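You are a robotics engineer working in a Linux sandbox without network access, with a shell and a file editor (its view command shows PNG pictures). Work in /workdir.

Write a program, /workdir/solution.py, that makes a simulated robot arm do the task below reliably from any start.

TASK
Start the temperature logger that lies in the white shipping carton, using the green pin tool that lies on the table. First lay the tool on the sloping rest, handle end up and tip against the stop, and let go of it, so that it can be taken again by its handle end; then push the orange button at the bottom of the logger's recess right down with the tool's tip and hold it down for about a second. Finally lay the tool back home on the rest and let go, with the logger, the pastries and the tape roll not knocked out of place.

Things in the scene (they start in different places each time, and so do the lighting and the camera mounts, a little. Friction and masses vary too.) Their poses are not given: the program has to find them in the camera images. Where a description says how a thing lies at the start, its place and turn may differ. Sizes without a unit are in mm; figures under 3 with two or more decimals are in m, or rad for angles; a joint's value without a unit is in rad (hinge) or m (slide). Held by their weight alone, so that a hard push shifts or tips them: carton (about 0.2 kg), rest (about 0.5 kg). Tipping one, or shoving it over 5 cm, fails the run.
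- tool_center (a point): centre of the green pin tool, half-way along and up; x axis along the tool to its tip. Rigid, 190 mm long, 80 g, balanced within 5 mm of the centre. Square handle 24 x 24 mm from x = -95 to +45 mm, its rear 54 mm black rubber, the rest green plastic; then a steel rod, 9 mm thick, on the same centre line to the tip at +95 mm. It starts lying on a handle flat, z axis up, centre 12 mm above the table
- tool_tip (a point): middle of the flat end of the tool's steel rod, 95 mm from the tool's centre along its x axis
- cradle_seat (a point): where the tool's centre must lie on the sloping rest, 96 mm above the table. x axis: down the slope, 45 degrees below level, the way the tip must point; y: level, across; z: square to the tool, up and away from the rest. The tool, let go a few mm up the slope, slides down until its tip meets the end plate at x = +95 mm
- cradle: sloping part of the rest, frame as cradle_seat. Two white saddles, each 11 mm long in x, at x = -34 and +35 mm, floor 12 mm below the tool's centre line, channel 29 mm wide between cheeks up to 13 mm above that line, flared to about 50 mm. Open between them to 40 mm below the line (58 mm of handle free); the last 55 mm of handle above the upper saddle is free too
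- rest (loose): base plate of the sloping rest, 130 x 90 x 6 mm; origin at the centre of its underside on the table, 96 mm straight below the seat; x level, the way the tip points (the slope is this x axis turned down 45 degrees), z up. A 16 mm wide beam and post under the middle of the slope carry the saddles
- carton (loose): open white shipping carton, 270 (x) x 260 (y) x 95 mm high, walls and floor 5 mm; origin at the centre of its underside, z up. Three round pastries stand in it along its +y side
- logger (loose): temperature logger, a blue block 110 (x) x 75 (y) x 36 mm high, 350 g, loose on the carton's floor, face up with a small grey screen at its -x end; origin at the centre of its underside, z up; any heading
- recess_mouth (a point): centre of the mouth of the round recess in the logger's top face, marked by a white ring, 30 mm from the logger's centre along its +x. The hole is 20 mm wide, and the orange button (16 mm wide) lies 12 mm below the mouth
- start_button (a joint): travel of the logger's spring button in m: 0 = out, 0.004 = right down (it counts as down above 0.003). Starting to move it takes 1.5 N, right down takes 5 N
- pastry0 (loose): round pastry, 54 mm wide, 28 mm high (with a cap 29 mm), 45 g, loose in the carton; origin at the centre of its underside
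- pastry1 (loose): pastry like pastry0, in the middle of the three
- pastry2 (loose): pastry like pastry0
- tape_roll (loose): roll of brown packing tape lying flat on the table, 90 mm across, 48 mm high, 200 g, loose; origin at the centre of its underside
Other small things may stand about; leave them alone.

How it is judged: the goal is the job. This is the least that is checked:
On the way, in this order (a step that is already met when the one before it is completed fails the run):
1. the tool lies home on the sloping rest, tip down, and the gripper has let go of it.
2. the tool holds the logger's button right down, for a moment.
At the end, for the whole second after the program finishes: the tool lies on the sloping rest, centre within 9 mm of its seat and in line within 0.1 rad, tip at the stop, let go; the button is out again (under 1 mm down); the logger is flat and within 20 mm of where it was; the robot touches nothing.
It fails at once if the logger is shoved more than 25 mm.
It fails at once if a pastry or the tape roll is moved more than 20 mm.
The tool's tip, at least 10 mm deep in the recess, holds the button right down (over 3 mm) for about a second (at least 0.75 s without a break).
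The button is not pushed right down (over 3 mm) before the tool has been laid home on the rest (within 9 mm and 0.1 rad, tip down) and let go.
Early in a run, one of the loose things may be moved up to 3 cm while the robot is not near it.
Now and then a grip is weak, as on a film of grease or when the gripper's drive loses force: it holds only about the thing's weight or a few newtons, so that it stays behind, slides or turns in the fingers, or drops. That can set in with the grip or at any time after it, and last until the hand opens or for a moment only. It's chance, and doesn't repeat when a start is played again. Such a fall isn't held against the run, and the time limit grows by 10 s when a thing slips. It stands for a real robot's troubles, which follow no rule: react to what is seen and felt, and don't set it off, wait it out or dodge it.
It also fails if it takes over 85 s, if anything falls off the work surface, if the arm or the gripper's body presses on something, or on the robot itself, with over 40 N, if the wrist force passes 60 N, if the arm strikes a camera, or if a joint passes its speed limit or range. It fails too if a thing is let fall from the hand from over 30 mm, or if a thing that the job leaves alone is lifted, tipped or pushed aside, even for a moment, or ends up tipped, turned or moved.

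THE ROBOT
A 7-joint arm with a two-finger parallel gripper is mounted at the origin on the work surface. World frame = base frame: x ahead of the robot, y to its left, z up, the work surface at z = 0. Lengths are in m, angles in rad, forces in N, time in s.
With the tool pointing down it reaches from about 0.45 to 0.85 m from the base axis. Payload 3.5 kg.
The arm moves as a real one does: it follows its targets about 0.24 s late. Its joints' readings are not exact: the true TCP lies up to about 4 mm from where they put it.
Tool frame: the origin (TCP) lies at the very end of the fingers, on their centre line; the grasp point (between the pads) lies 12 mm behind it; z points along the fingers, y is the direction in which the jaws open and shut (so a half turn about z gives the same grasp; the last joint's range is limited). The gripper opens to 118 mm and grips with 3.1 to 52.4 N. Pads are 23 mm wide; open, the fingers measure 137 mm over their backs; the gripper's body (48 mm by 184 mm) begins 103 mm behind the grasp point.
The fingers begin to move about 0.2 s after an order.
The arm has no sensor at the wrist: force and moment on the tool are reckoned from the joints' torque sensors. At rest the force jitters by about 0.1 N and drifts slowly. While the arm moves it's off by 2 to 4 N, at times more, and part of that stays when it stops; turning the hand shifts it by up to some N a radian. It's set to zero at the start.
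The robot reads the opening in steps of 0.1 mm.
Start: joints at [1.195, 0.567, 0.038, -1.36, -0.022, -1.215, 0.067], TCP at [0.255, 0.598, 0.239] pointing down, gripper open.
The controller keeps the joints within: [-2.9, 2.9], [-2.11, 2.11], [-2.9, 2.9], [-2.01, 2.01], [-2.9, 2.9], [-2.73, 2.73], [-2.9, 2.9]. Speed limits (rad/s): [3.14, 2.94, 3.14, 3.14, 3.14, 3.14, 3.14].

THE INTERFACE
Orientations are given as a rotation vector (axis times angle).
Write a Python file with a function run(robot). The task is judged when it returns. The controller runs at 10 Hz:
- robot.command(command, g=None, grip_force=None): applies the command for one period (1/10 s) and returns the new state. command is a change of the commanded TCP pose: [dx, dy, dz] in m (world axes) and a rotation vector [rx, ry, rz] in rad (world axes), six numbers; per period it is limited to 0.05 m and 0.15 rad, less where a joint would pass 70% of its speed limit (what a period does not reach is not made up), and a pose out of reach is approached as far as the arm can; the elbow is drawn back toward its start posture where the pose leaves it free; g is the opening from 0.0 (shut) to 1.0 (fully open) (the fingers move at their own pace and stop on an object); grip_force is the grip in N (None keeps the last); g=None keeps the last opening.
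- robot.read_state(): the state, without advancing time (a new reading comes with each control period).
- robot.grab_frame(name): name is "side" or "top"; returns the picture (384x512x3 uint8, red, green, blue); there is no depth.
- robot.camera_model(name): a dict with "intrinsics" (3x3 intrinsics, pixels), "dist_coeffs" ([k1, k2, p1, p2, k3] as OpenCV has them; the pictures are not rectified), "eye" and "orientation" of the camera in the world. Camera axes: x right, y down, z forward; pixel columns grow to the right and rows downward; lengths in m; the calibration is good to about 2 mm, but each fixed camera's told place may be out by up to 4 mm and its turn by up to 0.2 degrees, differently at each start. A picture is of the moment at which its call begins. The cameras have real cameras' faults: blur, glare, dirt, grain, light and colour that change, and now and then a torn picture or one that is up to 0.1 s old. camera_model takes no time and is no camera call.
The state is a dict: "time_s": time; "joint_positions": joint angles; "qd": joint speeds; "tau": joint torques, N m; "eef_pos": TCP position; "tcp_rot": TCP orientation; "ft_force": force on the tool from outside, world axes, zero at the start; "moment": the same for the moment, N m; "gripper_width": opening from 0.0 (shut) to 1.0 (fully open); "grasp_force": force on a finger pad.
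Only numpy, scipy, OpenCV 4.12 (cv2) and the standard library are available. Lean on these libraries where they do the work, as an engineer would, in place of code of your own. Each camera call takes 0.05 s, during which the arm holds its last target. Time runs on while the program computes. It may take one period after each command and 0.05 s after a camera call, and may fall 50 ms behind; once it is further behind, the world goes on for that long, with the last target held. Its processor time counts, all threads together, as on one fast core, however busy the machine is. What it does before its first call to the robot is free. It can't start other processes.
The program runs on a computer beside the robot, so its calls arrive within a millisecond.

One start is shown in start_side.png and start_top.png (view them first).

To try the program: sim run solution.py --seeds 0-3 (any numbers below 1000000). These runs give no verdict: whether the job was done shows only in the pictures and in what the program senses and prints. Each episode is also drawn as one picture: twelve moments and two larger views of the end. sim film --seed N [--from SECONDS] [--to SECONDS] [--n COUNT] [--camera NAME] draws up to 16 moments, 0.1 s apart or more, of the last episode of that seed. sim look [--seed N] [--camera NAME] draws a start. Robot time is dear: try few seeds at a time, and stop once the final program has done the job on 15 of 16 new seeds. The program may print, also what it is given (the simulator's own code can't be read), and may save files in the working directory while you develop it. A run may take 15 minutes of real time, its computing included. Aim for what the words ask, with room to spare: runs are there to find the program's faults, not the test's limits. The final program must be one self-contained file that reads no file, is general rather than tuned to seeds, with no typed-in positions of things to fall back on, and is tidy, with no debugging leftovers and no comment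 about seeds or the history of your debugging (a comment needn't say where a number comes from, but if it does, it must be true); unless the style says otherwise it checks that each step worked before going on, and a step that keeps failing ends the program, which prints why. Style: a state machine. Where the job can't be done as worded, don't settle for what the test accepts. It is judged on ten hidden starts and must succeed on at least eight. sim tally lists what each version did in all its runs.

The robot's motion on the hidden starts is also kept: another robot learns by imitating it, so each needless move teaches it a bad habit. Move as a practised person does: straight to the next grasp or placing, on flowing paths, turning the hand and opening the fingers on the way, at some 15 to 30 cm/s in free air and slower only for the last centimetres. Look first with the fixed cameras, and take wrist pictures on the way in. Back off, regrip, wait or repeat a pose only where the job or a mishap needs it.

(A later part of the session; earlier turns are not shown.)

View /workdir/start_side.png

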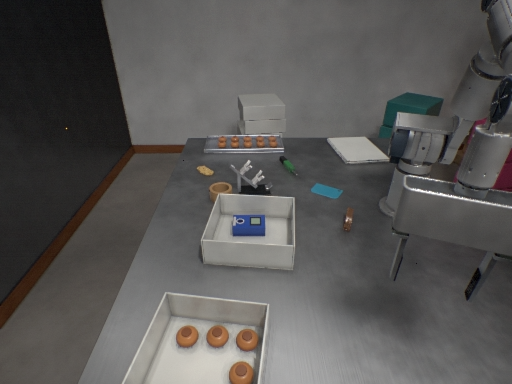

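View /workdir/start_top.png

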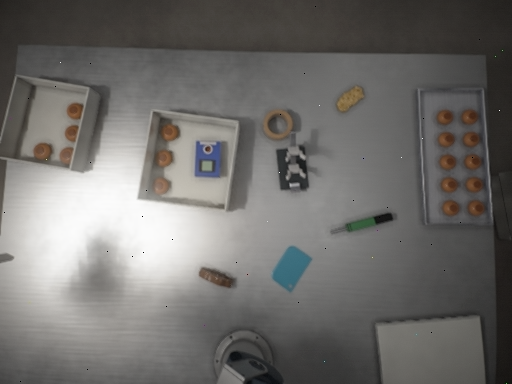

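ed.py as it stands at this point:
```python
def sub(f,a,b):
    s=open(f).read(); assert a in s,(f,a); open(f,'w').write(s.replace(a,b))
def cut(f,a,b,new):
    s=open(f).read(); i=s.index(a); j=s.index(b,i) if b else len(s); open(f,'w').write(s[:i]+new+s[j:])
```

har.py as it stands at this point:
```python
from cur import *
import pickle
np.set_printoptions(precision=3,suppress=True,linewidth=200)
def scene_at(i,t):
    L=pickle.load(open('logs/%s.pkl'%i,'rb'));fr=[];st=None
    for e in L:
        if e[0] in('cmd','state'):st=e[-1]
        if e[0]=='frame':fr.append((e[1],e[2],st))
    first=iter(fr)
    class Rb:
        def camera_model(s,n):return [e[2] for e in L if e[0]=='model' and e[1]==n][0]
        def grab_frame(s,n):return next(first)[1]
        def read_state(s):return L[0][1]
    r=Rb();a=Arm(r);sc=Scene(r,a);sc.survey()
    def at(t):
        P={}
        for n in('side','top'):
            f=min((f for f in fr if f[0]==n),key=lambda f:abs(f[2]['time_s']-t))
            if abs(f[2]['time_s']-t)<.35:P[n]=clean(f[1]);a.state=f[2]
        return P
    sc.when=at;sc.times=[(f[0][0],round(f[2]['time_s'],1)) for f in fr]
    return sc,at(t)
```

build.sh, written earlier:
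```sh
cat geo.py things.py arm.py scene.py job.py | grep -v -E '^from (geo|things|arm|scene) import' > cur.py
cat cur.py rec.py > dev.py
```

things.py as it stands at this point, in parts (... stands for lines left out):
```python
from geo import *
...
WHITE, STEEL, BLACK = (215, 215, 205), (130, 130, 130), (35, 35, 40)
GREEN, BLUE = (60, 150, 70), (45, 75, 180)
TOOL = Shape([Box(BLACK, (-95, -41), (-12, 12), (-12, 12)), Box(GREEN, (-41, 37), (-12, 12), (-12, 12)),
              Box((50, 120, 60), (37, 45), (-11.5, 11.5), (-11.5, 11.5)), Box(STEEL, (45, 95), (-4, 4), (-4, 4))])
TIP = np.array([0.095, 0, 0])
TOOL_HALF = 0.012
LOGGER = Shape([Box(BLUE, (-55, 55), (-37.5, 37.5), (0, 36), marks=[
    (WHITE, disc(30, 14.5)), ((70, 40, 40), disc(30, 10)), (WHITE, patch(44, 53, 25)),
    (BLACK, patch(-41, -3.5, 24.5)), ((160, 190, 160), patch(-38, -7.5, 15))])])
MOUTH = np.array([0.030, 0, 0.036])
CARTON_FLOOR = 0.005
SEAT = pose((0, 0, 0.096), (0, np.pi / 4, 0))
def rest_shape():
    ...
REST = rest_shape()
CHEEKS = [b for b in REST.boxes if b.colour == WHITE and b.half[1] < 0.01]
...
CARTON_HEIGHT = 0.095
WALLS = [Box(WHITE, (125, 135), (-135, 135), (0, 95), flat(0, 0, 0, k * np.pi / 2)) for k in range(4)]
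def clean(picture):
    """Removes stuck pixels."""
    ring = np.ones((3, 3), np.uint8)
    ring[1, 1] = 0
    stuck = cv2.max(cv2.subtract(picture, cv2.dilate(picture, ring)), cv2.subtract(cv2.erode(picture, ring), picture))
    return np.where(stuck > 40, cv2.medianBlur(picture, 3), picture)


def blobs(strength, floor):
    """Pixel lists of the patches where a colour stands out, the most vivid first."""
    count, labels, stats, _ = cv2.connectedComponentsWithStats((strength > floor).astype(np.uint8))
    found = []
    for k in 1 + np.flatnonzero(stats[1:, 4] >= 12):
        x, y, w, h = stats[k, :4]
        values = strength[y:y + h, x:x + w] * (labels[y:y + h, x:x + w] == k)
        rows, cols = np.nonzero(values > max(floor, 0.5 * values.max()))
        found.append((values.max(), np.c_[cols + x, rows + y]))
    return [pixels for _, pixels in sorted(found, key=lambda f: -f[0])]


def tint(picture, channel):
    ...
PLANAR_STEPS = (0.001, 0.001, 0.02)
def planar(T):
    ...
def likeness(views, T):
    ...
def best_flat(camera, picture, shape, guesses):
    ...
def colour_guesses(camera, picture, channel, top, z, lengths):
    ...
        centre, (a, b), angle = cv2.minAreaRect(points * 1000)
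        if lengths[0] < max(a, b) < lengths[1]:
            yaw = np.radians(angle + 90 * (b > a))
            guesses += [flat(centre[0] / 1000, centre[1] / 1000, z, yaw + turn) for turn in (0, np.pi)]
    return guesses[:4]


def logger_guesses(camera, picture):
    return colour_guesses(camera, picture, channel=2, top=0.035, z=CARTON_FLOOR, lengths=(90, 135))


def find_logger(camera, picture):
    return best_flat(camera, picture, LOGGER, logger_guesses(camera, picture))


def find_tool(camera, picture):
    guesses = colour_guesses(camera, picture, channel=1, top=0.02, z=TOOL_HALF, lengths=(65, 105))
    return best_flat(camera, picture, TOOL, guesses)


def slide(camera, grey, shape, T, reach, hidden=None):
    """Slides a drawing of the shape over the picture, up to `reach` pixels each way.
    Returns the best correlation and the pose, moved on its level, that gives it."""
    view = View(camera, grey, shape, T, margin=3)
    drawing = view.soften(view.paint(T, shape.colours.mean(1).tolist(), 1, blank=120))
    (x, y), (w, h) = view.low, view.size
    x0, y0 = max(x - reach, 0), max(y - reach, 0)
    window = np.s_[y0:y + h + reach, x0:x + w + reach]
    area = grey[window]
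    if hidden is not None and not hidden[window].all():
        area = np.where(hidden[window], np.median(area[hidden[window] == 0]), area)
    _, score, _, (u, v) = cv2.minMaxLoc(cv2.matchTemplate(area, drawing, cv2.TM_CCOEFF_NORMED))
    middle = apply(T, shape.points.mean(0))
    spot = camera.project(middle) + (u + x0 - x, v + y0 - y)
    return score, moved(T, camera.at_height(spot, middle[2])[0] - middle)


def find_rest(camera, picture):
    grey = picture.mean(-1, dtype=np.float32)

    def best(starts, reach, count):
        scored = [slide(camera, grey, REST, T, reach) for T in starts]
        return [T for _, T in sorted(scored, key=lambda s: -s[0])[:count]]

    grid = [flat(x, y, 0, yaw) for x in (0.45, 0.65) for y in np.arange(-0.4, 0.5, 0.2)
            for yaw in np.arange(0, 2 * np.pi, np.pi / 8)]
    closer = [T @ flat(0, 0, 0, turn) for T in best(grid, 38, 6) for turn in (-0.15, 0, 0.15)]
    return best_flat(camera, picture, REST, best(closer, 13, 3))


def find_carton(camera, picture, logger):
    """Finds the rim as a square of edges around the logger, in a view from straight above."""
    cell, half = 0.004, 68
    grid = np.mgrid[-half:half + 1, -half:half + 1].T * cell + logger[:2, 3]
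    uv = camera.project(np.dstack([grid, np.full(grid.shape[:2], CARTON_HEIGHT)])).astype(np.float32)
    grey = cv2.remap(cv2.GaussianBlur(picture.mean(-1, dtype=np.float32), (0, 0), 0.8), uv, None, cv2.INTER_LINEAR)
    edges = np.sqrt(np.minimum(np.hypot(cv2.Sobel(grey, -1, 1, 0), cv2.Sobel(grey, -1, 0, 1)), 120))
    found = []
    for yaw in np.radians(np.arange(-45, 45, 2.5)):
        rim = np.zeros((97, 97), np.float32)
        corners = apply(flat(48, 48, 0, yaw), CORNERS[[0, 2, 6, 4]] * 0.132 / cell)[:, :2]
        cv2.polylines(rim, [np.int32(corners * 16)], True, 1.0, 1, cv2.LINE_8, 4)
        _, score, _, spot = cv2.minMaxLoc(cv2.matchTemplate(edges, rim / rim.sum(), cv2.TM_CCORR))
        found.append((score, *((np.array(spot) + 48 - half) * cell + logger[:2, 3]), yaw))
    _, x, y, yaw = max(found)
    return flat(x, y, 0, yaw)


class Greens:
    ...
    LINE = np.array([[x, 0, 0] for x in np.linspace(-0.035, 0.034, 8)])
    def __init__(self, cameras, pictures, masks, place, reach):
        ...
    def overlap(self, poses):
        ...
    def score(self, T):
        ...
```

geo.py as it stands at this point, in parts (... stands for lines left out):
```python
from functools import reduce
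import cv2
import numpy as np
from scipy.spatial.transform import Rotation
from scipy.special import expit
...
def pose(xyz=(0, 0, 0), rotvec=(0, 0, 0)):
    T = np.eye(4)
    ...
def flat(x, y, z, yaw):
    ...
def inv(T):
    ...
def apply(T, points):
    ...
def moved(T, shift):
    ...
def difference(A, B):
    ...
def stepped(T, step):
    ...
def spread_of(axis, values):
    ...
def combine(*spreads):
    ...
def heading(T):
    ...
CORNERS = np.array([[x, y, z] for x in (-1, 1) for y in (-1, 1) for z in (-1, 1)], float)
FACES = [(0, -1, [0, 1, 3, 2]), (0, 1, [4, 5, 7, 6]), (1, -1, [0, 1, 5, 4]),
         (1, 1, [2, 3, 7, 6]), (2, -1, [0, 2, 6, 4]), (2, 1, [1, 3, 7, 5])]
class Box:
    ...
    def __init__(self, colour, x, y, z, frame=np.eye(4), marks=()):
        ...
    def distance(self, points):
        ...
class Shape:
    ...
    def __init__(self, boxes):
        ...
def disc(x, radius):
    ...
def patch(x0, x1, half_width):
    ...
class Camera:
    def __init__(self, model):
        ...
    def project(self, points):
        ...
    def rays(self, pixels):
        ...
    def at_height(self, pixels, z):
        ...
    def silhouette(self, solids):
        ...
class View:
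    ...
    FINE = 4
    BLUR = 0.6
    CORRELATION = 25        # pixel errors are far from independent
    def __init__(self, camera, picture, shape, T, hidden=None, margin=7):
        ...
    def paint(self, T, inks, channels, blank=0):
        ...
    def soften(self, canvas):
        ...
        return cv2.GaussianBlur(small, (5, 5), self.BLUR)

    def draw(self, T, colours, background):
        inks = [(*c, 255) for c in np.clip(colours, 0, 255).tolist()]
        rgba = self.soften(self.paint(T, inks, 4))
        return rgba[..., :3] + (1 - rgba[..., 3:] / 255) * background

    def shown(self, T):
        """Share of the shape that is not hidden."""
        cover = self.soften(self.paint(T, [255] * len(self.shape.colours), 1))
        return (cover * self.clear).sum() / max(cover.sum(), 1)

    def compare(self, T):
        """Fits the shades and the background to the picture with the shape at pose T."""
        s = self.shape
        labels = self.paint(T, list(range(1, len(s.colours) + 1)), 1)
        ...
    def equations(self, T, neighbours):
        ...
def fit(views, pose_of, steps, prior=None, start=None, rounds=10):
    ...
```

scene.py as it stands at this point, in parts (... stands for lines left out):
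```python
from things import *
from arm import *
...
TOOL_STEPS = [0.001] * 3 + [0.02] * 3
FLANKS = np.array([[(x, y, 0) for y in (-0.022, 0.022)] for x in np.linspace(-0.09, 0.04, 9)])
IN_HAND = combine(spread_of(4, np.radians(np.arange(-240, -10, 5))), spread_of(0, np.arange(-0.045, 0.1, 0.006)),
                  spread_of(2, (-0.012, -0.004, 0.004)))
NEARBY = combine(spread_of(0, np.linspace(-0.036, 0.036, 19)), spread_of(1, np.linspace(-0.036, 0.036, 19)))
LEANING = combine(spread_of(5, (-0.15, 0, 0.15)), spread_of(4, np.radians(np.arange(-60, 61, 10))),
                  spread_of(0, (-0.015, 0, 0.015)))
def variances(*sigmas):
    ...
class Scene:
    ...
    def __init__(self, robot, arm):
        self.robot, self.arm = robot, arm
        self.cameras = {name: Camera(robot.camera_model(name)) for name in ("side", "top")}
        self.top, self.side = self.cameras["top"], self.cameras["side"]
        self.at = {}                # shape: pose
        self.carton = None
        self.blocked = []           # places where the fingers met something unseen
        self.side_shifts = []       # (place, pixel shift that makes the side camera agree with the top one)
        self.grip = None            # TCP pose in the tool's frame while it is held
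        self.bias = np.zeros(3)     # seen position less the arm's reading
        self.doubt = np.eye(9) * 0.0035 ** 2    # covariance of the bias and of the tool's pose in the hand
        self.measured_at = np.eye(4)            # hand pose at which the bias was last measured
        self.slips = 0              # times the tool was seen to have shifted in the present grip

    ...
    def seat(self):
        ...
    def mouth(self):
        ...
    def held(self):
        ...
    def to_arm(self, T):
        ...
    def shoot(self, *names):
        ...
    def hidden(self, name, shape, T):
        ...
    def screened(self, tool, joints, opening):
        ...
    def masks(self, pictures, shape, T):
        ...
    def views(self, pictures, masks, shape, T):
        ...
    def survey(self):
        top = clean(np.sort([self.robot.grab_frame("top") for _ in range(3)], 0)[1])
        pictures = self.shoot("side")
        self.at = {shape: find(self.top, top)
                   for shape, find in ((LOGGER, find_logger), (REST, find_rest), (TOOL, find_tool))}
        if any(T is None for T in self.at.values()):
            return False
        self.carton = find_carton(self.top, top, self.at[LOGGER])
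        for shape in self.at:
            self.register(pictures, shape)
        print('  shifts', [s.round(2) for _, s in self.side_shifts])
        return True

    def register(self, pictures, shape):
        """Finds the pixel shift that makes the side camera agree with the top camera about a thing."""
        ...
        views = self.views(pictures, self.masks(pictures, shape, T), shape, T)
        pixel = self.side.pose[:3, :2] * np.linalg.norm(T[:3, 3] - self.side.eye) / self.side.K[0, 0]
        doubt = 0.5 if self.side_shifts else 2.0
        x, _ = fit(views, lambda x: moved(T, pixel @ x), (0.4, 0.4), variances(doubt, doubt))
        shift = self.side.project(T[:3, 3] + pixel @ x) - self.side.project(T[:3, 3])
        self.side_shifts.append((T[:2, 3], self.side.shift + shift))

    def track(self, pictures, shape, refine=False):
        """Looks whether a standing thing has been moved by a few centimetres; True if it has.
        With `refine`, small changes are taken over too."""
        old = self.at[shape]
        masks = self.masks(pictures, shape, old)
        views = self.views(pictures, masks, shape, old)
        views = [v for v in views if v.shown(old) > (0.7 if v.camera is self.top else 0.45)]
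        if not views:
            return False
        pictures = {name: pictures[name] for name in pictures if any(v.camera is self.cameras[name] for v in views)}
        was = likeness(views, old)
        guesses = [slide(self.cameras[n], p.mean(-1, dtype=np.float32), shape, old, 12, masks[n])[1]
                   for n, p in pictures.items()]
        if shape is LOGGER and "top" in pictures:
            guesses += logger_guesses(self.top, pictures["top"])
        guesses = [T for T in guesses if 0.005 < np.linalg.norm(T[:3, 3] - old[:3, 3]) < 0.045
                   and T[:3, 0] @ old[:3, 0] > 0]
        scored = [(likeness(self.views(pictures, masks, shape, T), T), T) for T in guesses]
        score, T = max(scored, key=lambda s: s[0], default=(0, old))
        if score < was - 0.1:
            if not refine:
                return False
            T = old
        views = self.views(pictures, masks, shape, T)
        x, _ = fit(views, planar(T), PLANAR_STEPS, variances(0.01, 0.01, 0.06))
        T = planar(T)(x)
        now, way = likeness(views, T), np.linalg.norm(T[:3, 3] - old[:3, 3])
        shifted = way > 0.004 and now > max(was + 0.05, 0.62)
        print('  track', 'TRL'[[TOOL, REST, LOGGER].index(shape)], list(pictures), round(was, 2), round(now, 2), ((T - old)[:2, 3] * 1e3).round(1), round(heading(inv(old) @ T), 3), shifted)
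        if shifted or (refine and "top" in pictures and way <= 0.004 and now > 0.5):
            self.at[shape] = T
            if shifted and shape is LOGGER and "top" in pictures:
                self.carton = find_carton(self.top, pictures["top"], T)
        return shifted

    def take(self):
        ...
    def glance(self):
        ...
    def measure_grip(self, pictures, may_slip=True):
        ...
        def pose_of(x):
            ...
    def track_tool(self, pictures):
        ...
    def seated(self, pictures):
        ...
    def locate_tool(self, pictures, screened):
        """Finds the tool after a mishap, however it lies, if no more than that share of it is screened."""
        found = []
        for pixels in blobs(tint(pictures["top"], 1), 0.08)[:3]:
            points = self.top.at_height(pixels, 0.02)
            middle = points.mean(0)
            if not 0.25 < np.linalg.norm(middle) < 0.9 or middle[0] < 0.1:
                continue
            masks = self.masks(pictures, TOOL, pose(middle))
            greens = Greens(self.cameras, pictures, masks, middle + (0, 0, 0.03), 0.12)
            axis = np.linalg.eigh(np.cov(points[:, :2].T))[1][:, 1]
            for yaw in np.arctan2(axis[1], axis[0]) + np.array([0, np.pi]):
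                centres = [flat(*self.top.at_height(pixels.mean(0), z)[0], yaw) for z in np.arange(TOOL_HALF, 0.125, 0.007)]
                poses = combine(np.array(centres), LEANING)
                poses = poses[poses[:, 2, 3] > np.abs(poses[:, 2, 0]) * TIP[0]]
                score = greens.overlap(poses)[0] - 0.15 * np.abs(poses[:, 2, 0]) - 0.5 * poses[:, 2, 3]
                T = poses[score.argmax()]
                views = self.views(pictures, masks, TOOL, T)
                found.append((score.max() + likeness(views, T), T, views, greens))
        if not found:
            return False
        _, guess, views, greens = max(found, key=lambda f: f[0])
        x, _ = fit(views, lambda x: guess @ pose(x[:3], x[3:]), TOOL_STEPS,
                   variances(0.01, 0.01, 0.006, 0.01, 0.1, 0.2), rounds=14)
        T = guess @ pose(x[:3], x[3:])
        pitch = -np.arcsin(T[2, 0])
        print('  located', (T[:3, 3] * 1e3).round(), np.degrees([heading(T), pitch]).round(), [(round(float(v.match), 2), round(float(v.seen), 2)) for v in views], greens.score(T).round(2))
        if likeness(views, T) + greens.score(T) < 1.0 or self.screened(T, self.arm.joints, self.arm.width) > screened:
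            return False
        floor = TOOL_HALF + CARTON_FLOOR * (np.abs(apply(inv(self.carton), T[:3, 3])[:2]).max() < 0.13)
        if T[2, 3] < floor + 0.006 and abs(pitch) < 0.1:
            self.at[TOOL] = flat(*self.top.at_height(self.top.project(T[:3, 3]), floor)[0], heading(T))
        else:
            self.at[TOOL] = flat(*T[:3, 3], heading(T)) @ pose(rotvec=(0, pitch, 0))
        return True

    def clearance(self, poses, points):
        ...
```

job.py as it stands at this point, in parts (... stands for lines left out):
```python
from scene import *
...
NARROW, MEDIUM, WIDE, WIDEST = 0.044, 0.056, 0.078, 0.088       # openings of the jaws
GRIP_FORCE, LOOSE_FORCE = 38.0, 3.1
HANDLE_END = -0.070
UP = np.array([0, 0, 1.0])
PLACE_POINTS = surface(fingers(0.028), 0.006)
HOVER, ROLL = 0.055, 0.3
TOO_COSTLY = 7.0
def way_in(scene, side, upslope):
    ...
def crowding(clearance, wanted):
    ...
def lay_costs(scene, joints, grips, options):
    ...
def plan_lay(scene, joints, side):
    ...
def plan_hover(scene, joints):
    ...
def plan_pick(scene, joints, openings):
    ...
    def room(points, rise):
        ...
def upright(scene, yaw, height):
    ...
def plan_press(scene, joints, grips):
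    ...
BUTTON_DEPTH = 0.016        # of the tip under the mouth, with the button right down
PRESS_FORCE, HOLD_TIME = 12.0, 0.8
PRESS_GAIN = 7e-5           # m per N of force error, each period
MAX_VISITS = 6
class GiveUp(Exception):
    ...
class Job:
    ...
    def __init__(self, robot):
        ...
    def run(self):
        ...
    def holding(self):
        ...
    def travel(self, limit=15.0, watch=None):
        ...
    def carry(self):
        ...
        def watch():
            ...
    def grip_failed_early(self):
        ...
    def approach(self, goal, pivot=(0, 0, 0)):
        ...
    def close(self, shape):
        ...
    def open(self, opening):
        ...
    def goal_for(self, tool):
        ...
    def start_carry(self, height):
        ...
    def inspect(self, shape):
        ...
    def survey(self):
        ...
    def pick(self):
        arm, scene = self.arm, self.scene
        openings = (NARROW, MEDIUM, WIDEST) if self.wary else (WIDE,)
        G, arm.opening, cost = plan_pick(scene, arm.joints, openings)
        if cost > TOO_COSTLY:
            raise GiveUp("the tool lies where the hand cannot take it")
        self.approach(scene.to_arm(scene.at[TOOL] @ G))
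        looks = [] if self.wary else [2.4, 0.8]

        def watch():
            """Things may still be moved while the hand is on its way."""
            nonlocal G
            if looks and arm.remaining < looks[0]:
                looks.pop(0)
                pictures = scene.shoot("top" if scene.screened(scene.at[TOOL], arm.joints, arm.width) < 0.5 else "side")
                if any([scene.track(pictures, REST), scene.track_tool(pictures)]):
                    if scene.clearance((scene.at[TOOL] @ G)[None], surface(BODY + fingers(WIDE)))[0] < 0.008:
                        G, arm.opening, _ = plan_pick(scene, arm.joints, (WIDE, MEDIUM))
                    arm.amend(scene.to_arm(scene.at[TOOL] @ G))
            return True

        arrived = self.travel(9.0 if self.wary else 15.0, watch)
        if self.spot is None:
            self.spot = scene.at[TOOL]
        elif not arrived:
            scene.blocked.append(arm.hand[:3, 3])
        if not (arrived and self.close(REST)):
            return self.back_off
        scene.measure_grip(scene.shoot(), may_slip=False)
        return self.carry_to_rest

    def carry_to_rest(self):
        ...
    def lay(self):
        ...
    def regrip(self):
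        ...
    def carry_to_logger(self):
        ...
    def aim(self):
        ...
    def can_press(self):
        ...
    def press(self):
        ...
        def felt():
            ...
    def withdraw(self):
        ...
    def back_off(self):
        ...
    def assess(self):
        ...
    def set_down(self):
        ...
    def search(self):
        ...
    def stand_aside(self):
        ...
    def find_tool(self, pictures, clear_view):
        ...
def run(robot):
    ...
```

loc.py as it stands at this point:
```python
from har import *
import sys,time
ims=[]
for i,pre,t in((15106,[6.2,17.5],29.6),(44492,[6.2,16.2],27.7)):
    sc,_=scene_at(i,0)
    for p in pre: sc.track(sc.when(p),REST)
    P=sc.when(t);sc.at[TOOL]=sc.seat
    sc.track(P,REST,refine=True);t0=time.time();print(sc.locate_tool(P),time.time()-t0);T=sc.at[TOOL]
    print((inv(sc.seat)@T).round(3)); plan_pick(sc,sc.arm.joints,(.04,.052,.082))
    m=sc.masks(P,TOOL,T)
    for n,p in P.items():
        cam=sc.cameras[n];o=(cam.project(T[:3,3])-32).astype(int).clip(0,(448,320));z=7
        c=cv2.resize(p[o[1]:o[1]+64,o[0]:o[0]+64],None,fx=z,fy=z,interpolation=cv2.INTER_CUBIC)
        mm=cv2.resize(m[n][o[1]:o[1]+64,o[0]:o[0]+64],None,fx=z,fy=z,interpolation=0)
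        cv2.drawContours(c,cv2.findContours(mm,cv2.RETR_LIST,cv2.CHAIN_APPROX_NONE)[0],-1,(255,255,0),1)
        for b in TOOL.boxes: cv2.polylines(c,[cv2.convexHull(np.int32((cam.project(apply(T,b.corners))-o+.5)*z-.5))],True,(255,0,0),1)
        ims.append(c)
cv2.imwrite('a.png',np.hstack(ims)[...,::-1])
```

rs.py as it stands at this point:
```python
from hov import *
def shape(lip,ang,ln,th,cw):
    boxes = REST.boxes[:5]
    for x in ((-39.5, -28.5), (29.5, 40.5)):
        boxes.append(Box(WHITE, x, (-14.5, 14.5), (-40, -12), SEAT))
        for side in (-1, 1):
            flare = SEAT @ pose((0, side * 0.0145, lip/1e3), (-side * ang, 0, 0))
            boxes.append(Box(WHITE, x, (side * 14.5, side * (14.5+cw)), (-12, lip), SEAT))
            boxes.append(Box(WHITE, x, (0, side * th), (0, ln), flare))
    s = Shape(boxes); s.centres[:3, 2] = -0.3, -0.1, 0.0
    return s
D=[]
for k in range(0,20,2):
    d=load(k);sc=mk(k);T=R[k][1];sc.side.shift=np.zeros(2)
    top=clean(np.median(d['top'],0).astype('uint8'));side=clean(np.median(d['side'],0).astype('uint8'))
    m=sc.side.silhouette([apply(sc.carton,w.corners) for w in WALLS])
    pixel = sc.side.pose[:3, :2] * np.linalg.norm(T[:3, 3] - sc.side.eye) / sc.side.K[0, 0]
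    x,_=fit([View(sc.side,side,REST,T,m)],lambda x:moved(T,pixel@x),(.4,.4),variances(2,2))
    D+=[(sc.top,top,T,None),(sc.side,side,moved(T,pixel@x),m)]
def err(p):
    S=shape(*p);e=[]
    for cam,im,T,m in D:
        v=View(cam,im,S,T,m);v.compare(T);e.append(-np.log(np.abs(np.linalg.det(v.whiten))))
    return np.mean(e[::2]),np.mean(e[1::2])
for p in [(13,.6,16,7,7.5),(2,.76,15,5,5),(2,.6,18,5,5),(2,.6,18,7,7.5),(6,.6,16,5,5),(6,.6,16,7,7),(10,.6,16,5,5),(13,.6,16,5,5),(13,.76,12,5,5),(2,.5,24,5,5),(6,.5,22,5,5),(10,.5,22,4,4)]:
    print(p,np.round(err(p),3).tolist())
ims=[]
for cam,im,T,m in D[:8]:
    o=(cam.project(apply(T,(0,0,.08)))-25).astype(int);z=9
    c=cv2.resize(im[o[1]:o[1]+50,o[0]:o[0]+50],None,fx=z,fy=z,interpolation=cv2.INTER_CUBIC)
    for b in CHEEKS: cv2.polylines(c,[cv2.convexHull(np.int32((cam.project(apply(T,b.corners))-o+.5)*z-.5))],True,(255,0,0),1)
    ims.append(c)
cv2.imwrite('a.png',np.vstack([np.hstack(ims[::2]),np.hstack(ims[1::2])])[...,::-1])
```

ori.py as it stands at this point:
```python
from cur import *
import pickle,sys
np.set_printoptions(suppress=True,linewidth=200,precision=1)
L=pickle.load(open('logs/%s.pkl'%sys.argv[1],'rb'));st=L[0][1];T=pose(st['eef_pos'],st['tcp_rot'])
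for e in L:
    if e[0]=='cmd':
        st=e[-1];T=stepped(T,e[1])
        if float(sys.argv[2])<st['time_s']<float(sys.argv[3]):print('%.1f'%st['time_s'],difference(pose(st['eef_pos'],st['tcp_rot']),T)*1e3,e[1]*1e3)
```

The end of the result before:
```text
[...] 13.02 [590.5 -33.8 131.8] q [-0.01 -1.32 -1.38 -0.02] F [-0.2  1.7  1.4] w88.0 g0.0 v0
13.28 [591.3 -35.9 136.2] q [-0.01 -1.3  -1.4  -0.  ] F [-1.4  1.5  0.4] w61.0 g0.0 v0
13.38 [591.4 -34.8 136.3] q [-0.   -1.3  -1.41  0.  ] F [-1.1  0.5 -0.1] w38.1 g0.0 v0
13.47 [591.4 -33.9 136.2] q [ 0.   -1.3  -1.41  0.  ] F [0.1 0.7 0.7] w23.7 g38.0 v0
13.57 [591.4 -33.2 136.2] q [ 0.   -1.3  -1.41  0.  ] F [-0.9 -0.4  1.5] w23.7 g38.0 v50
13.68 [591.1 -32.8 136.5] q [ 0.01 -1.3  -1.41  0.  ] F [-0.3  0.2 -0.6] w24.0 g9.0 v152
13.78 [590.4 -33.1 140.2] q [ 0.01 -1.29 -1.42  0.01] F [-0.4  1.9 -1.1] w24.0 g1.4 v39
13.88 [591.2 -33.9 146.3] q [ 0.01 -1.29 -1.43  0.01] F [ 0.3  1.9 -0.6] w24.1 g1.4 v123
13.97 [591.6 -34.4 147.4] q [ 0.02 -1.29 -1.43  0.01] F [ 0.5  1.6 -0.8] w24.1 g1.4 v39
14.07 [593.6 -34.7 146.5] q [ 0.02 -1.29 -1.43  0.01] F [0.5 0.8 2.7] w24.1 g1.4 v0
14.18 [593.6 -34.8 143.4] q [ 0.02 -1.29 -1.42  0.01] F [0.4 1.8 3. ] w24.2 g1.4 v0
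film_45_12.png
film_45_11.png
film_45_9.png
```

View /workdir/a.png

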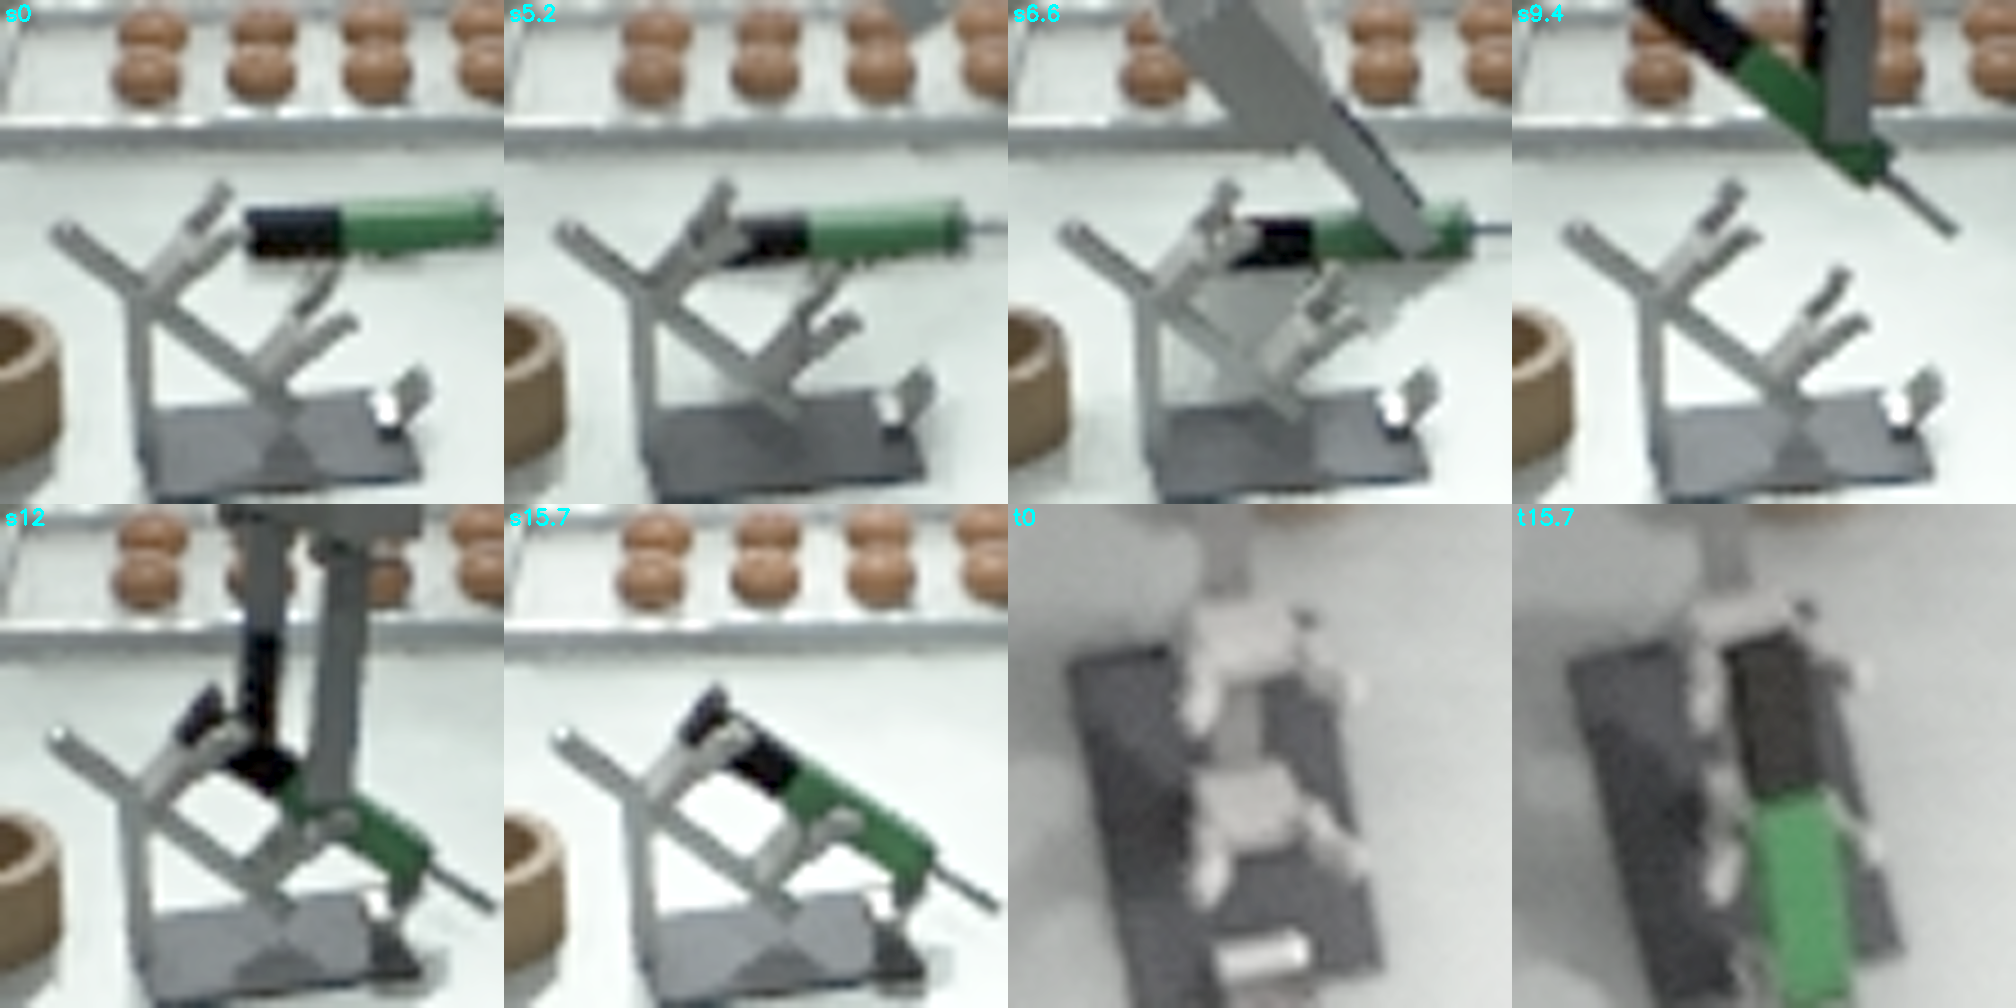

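```bash
cd /workdir && export OPENBLAS_NUM_THREADS=1 && python - <<'E'
from ed import *
cut('things.py','def slide(','def find_rest','''class Patch:
    """The looks of a shape at pose T: grey pixels, and which of them count, in a view's window."""

    def __init__(self, view, T, grey, mask=None):
        self.camera, self.T, self.grey, self.mask = view.camera, T, grey, mask
        self.middle = apply(T, view.shape.points.mean(0))
        self.offset = view.low - self.camera.project(self.middle)

    def find(self, grey, near, reach, hidden=None):
        """Slides the patch over a picture, up to `reach` pixels from where pose `near` puts it.
        Returns the best correlation and the pose, moved on its level, that gives it."""
        x, y = np.round(self.camera.project(self.middle + (near - self.T)[:3, 3]) + self.offset).astype(int)
        (h, w), x0, y0 = self.grey.shape, max(x - reach, 0), max(y - reach, 0)
        window = np.s_[y0:y + h + reach, x0:x + w + reach]
        area = grey[window]
        if hidden is not None and not hidden[window].all():
            area = np.where(hidden[window], np.median(area[hidden[window] == 0]), area)
        scores = cv2.matchTemplate(area, self.grey, cv2.TM_CCOEFF_NORMED, mask=self.mask)
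        _, score, _, (u, v) = cv2.minMaxLoc(np.nan_to_num(scores, posinf=0))
        spot = self.camera.at_height((u + x0, v + y0) - self.offset, self.middle[2])[0]
        return score, moved(self.T, spot - self.middle)


def drawn_patch(camera, grey, shape, T):
    view = View(camera, grey, shape, T, margin=3)
    return Patch(view, T, view.soften(view.paint(T, shape.colours.mean(1).tolist(), 1, blank=120)))


def seen_patch(camera, grey, shape, T, hidden):
    view = View(camera, grey, shape, T, hidden, margin=3)
    outline = cv2.dilate(np.float32(view.cover_of(T) > 0.3), np.ones((5, 5), np.uint8))
    return Patch(view, T, view.pixels, outline * view.clear)


''')
sub('things.py','slide(camera, grey, REST, T, reach) for','drawn_patch(camera, grey, REST, T).find(grey, T, reach) for')
sub('things.py','    grey = picture.mean(-1, dtype=np.float32)\n\n    def best','    grey = grey_of(picture)\n\n    def best')
sub('things.py','cv2.GaussianBlur(picture.mean(-1, dtype=np.float32),','cv2.GaussianBlur(grey_of(picture),')
sub('things.py','def blobs(','''def grey_of(picture):
    return cv2.cvtColor(picture, cv2.COLOR_RGB2GRAY).astype(np.float32)


def blobs(''')
cut('things.py','def logger_guesses','def find_tool','''def find_logger(camera, picture):
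    guesses = colour_guesses(camera, picture, channel=2, top=0.035, z=CARTON_FLOOR, lengths=(90, 135))
    return best_flat(camera, picture, LOGGER, guesses)


''')
sub('geo.py','''    def shown(self, T):
        """Share of the shape that is not hidden."""
        cover = self.soften(self.paint(T, [255] * len(self.shape.colours), 1))
''','''    def cover_of(self, T):
        return self.soften(self.paint(T, [255] * len(self.shape.colours), 1)) / 255

    def shown(self, T):
        """Share of the shape that is not hidden."""
        cover = self.cover_of(T)
''')
sub('scene.py','''            self.register(pictures, shape)
''','''            self.register(pictures, shape)
        pictures["top"] = top
        for shape in (LOGGER, REST):
            for name, hidden in self.masks(pictures, shape, self.at[shape]).items():
                self.patches[name, shape] = seen_patch(self.cameras[name], grey_of(pictures[name]), shape, self.at[shape], hidden)
''')
sub('scene.py','        self.carton = None\n','        self.carton = None\n        self.patches = {}           # (camera name, shape): how it looked at the start\n')
cut('scene.py','    def track(self','    def take','''    def track(self, pictures, shape, refine=False):
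        """Looks whether a standing thing has been moved by a few centimetres; True if it has.
        With `refine`, small changes are taken over too if the top camera sees it."""
        old = self.at[shape]
        masks = self.masks(pictures, shape, old)
        guesses = {}
        for name, picture in pictures.items():
            shown = View(self.cameras[name], picture, shape, old, masks[name]).shown(old)
            if shown > (0.65 if name == "top" else 0.45):
                score, T = self.patches[name, shape].find(grey_of(picture), old, 12, masks[name])
                print('  patch', name, round(shown, 2), round(score, 2), ((T - old)[:2, 3] * 1e3).round())
                if score > 0.55:
                    guesses[name] = moved(old, (T - old)[:3, 3])
        if not guesses:
            return False
        from_above = "top" in guesses
        T, refine = guesses["top" if from_above else "side"], refine and from_above
        if not refine and np.linalg.norm((T - old)[:2, 3] * (1, 1 if from_above else 0.5)) < 0.0035:
            return False
        views = self.views({name: pictures[name] for name in guesses}, masks, shape, T)
        x, _ = fit(views, planar(T), PLANAR_STEPS, variances(0.006, 0.006, 0.06))
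        T = planar(T)(x)
        shifted = np.linalg.norm((T - old)[:2, 3] * (1, 1 if from_above else 0.7)) > 0.004
        print('  track', 'TRL'[[TOOL, REST, LOGGER].index(shape)], list(guesses), ((T - old)[:2, 3] * 1e3).round(1), round(heading(inv(old) @ T), 3), shifted)
        if shifted or refine:
            self.at[shape] = T
        if shifted and shape is LOGGER and from_above:
            self.carton = find_carton(self.top, pictures["top"], T)
        return shifted

''')
cut('scene.py','''                score = greens.overlap(poses)[0] - 0.15''','''        pitch = -np.arcsin''','''                score = greens.overlap(poses)[0] - 0.3 * poses[:, 2, 3]
                slope = np.sign(poses[:, 2, 0].round(1))
                for kind in np.unique(slope):
                    k = np.argmax(score - (slope != kind))
                    views = self.views(pictures, masks, TOOL, poses[k])
                    found.append((score[k] + likeness(views, poses[k]), poses[k], views, greens))
        fitted = []
        for _, guess, views, greens in sorted(found, key=lambda f: -f[0])[:2]:
            x, _ = fit(views, lambda x: guess @ pose(x[:3], x[3:]), TOOL_STEPS, variances(0.01, 0.01, 0.006, 0.01, 0.1, 0.2))
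            T = guess @ pose(x[:3], x[3:])
            fitted.append((likeness(views, T) + greens.score(T), T))
        score, T = max(fitted, key=lambda f: f[0], default=(0, np.eye(4)))
''')
cut('scene.py',"        print('  located'",'            return False\n        floor','''        print('  located', (T[:3, 3] * 1e3).round(), np.degrees([heading(T), pitch]).round(), [round(float(f[0]), 2) for f in fitted])
        if score < 1.2 or self.screened(T, self.arm.joints, self.arm.width) > screened:
''')
sub('job.py','''            raise GiveUp("the tool lies where the hand cannot take it")''','''            print("  the tool lies where the hand cannot take it")
            return self.stand_aside''')
sub('loc.py','(44492,[6.2,16.2],27.7))','(44492,[6.2,16.2],27.7),(11139,[],15.9),(95719,[],21.7),(24692,[],11.6))')
sub('loc.py','sc.locate_tool(P)','sc.locate_tool(P,.5)')
sub('loc.py','np.hstack(ims)','np.vstack([np.hstack(ims[::2]),np.hstack(ims[1::2])])')
sub('loc.py',"print((inv(sc.seat)@T).round(3)); ","")
sub('loc.py',"(.04,.052,.082)","(NARROW,MEDIUM,WIDEST)")
sub('loc.py',"((15106,[6.2,17.5],29.6),(44492,","(('../old/15106',[6.2,17.5],29.6),('../old/44492',")
E
sh build.sh; python loc.py | grep -v shifts
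cat > sh2.py <<'E'
from har import *
import sys,cur
for i in sys.argv[1:]:
    sc,_=scene_at(i,0);print('==',i)
    L=pickle.load(open('logs/%s.pkl'%i,'rb'));T0=sc.at[TOOL]
    for n,t in sc.times[4:]:
        n={'s':'side','t':'top'}[n];P={n:sc.when(t)[n]};a=sc.arm
        if np.abs(a.state['qd']).max()>.15 and t>6.5: continue
        sc.at[TOOL]=sc.seat if t>8 else T0
        o=[];cur.print=lambda *a:o.append(' '.join(map(str,a)))
        sc.track(P,REST);sc.track(P,LOGGER) if t<16 else 0
        del cur.print
        if any('track' in x for x in o) or any(float(x.split()[3])<.7 for x in o if 'patch' in x):print(t,*o)
E
python sh2.py 11139 71273 5731 21565 24692 ../old/15106 ../old/44492 ../old/88097 | grep -v shifts
```

View /workdir/a.png

```text
  patch side 1.0 0.94 [0. 0.]
  patch top 1.0 0.97 [0. 0.]
  patch side 1.0 0.87 [13.  8.]
  patch top 1.0 0.8 [12. 11.]
  track R ['side', 'top'] [12.7 10.8] -0.084 True
  patch side 0.79 0.73 [16.  4.]
  track R ['side'] [14.3  4.7] -0.095 True
  located [407. -69.  69.] [-180.   41.] [1.8, 1.42]
True 0.334139347076416
  pick [-30.   0.   2.] 55.0 1.93 11.04 0.088
  patch side 0.75 0.83 [0. 0.]
  patch side 0.6 0.41 [0. 0.]
  patch top 1.0 0.99 [0. 0.]
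  patch side 0.66 0.75 [16.  0.]
  track R ['side'] [15.3 -4.9] 0.074 True
  located [534. -97.  70.] [-178.   41.] [1.76, 1.33]
True 0.3224518299102783
  pick [22.  0.  2.] 50.0 3.62 1.12 0.088
  patch side 0.79 0.66 [ 4. -0.]
  track R ['side'] [ 2.8 -2.2] 0.031 False
  located [ 607. -185.   70.] [-166.   40.] [1.49, 1.36]
True 0.3555293083190918
  pick [19.  0.  1.] 45.0 5.63 0.35 0.088
  patch side 0.55 0.78 [0. 0.]
  located [568. 316.  45.] [-51.  -2.] [1.66, 1.67]
True 0.4487802982330322
  pick [15.  0. -0.] 35.0 0.0 0.01 0.044
  patch side 0.81 0.94 [-0.  0.]
  located [ 588. -219.   12.] [122.  -1.] [1.73, 1.73]
True 0.3920783996582031
  pick [15.  0. -0.] 35.0 0.0 0.0 0.044
== 11139
11.3   patch side 0.79 0.66 [ 4. -0.]   track R ['side'] [ 2.4 -0.4] 0.029 False   patch side 1.0 0.97 [ 0. -0.]
11.9   patch side 0.79 0.66 [ 4. -0.]   track R ['side'] [ 2.7 -1.6] 0.037 False   patch side 1.0 0.97 [ 0. -0.]
12.0   patch side 0.79 0.69 [ 4. -0.]   track R ['side'] [ 2.4 -0.6] 0.034 False   patch side 1.0 0.97 [ 0. -0.]
12.2   patch side 0.79 0.68 [ 4. -0.]   track R ['side'] [ 2.8 -1.9] 0.038 False   patch side 1.0 0.97 [ 0. -0.]
12.6   patch side 0.79 0.67 [ 4. -0.]   track R ['side'] [ 2.3 -0.5] 0.035 False   patch side 1.0 0.97 [ 0. -0.]
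15.9   patch side 0.79 0.66 [ 4. -0.]   track R ['side'] [ 2.8 -2.2] 0.031 False   patch side 1.0 0.99 [ 0. -0.]
== 71273
4.5   patch side 1.0 0.88 [-16.   8.]   track R ['side'] [-14.6   9.4] -0.002 True   patch side 1.0 0.97 [0. 0.]
9.1   patch side 0.79 0.57 [ 3. -1.]   patch side 1.0 0.97 [0. 0.]
10.8   patch side 0.79 0.58 [ 3. -1.]   patch side 1.0 0.97 [0. 0.]
11.4   patch side 0.79 0.6 [-1. -1.]   patch side 1.0 0.97 [0. 0.]
12.9   patch side 0.77 0.65 [-1. -1.]   patch side 1.0 0.97 [0. 0.]
16.7   patch side 0.65 0.61 [-1. -1.]
19.1   patch side 0.54 0.58 [-1. -1.]
22.9   patch side 0.79 0.67 [ 3. -1.]
24.7   patch side 0.79 0.68 [ 3. -1.]
25.9   patch side 0.79 0.66 [ 3. -1.]
== 5731
3.4   patch top 1.0 0.94 [17. -0.]   track R ['top'] [15.7 -1.1] -0.0 True   patch top 1.0 0.95 [-0. -0.]
25.9   patch side 0.82 0.75 [ 2. 10.]   track R ['side'] [1.9 1.4] -0.013 False
27.1   patch side 0.82 0.75 [ 2. 10.]   track R ['side'] [1.5 1.3] -0.013 False
== 21565
11.6   patch side 0.51 0.69 [0. 0.]   patch side 1.0 0.91 [0. 0.]
19.1   patch side 0.47 0.69 [0. 0.]
== 24692
== ../old/15106
12.0   patch side 0.79 0.71 [14. 16.]   track R ['side'] [12.1 10.1] -0.076 True   patch side 1.0 0.97 [-0.  0.]
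26.7   patch side 0.8 0.73 [17.  5.]   track R ['side'] [14.9  5.5] -0.098 True
29.7   patch side 0.79 0.69 [ 2. -1.]
36.7   patch side 0.79 0.68 [ 2. -1.]
48.2   patch side 0.79 0.68 [ 2. -1.]
59.6   patch side 0.79 0.69 [ 2. -1.]
71.1   patch side 0.79 0.68 [ 2. -1.]
82.5   patch side 0.79 0.68 [ 2. -1.]
== ../old/44492
10.8   patch side 0.66 0.69 [0. 0.]   patch side 0.99 1.0 [0. 0.]
12.7   patch side 0.66 0.69 [0. 0.]   patch side 0.99 1.0 [0. 0.]
16.1   patch side 0.55 0.36 [0. 0.]
16.2   patch side 0.55 0.35 [0. 0.]
19.3   patch side 0.46 0.48 [0. 0.]
25.0   patch side 0.66 0.75 [16.  0.]   track R ['side'] [15.3 -4.8] 0.074 True
25.1   patch side 0.69 0.68 [0. 5.]
25.2   patch side 0.69 0.68 [0. 5.]
25.6   patch side 0.69 0.68 [0. 5.]
== ../old/88097
4.6   patch side 1.0 0.93 [21.  8.]   track R ['side'] [22.5  9.1] -0.023 True   patch side 1.0 1.0 [0. 0.]
15.7   patch top 0.96 0.63 [ 0. -0.]
```

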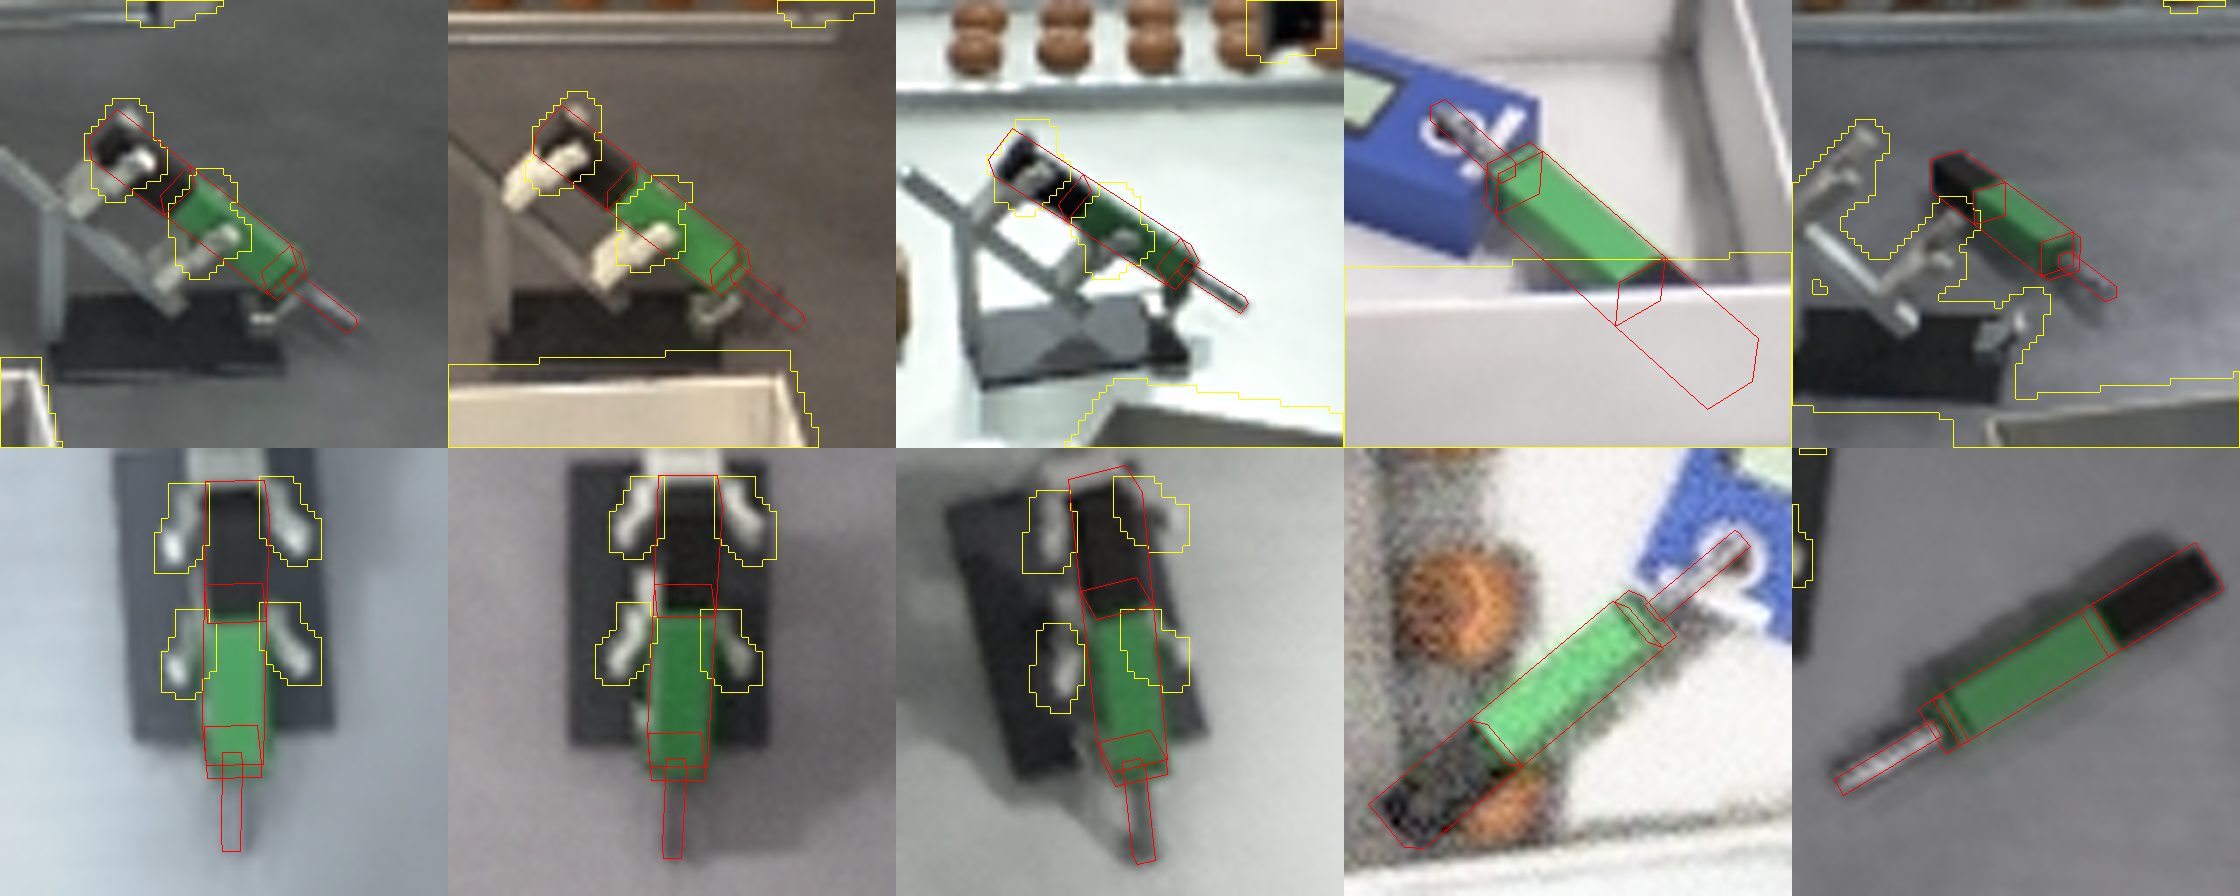

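```bash
cd /workdir && export OPENBLAS_NUM_THREADS=1 && cat > tear.py <<'E'
import pickle,glob,numpy as np,cv2
n=0;bad=[]
for f in sorted(glob.glob('logs/*.pkl')):
    L=pickle.load(open(f,'rb'))
    for cam in('side','top'):
        F=[cv2.GaussianBlur(e[2].mean(-1,dtype=np.float32),(0,0),1) for e in L if e[0]=='frame' and e[1]==cam]
        if len(F)<5:continue
        F=[cv2.Sobel(x,-1,1,0) for x in F];M=np.median(F,0)
        for k,x in enumerate(F):
            n+=1
            C=np.array([(np.roll(x,-s,1)*M).sum(1) for s in range(-15,16)]);C=cv2.blur(C,(9,1))
            sh=C.argmax(0)-15;off=(np.abs(sh)>=1)&(C.max(0)>1.15*C[15])
            if off.sum()>10: bad.append((f,cam,k,int(off.sum()),np.flatnonzero(off)[[0,-1]].tolist(),int(np.median(sh[off]))))
print(n,len(bad));[print(b) for b in bad[:40]]
E
python tear.py
```

```text
603 66
('logs/11139.pkl', 'side', 13, 12, [100, 136], -5)
('logs/11139.pkl', 'top', 6, 18, [322, 339], 1)
('logs/11867.pkl', 'side', 0, 11, [196, 206], 3)
('logs/11867.pkl', 'top', 11, 12, [219, 230], 5)
('logs/15106.pkl', 'top', 7, 17, [273, 289], 15)
('logs/15106.pkl', 'top', 8, 19, [271, 289], 15)
('logs/15106.pkl', 'top', 13, 20, [262, 287], 2)
('logs/15106.pkl', 'top', 14, 14, [271, 284], 6)
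('logs/21565.pkl', 'side', 0, 24, [59, 89], 13)
('logs/21565.pkl', 'side', 1, 14, [106, 119], 4)
('logs/21565.pkl', 'side', 3, 11, [116, 141], 2)
('logs/21565.pkl', 'side', 4, 12, [116, 142], 0)
('logs/21565.pkl', 'side', 5, 11, [118, 128], -3)
('logs/21565.pkl', 'side', 16, 14, [43, 62], 1)
('logs/21565.pkl', 'side', 17, 26, [50, 91], -5)
('logs/21565.pkl', 'side', 19, 15, [54, 75], -8)
('logs/21565.pkl', 'side', 20, 16, [52, 67], 4)
('logs/21565.pkl', 'top', 12, 16, [25, 50], 1)
('logs/21565.pkl', 'top', 13, 30, [21, 50], -5)
('logs/24692.pkl', 'side', 36, 18, [70, 87], -6)
('logs/24692.pkl', 'side', 37, 12, [88, 99], -7)
('logs/24692.pkl', 'top', 13, 13, [3, 31], -1)
('logs/24692.pkl', 'top', 16, 20, [0, 51], -6)
('logs/24692.pkl', 'top', 17, 35, [0, 59], 14)
('logs/4254.pkl', 'side', 0, 31, [73, 103], 14)
('logs/4254.pkl', 'top', 8, 13, [269, 281], -1)
('logs/4254.pkl', 'top', 14, 20, [268, 287], 1)
('logs/44492.pkl', 'side', 0, 24, [79, 102], 3)
('logs/44492.pkl', 'side', 17, 11, [110, 120], -14)
('logs/44492.pkl', 'side', 18, 18, [79, 144], 1)
('logs/44492.pkl', 'top', 4, 13, [23, 277], -4)
('logs/5731.pkl', 'side', 0, 29, [82, 180], 15)
('logs/5731.pkl', 'side', 2, 17, [106, 122], -4)
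('logs/5731.pkl', 'side', 3, 17, [106, 122], -4)
('logs/5731.pkl', 'side', 4, 17, [105, 121], -3)
('logs/5731.pkl', 'side', 13, 11, [37, 62], -8)
('logs/5731.pkl', 'side', 17, 38, [27, 100], 3)
('logs/5731.pkl', 'side', 18, 35, [60, 97], 5)
('logs/5731.pkl', 'side', 19, 36, [62, 97], 6)
('logs/5731.pkl', 'side', 20, 34, [61, 94], 6)
```

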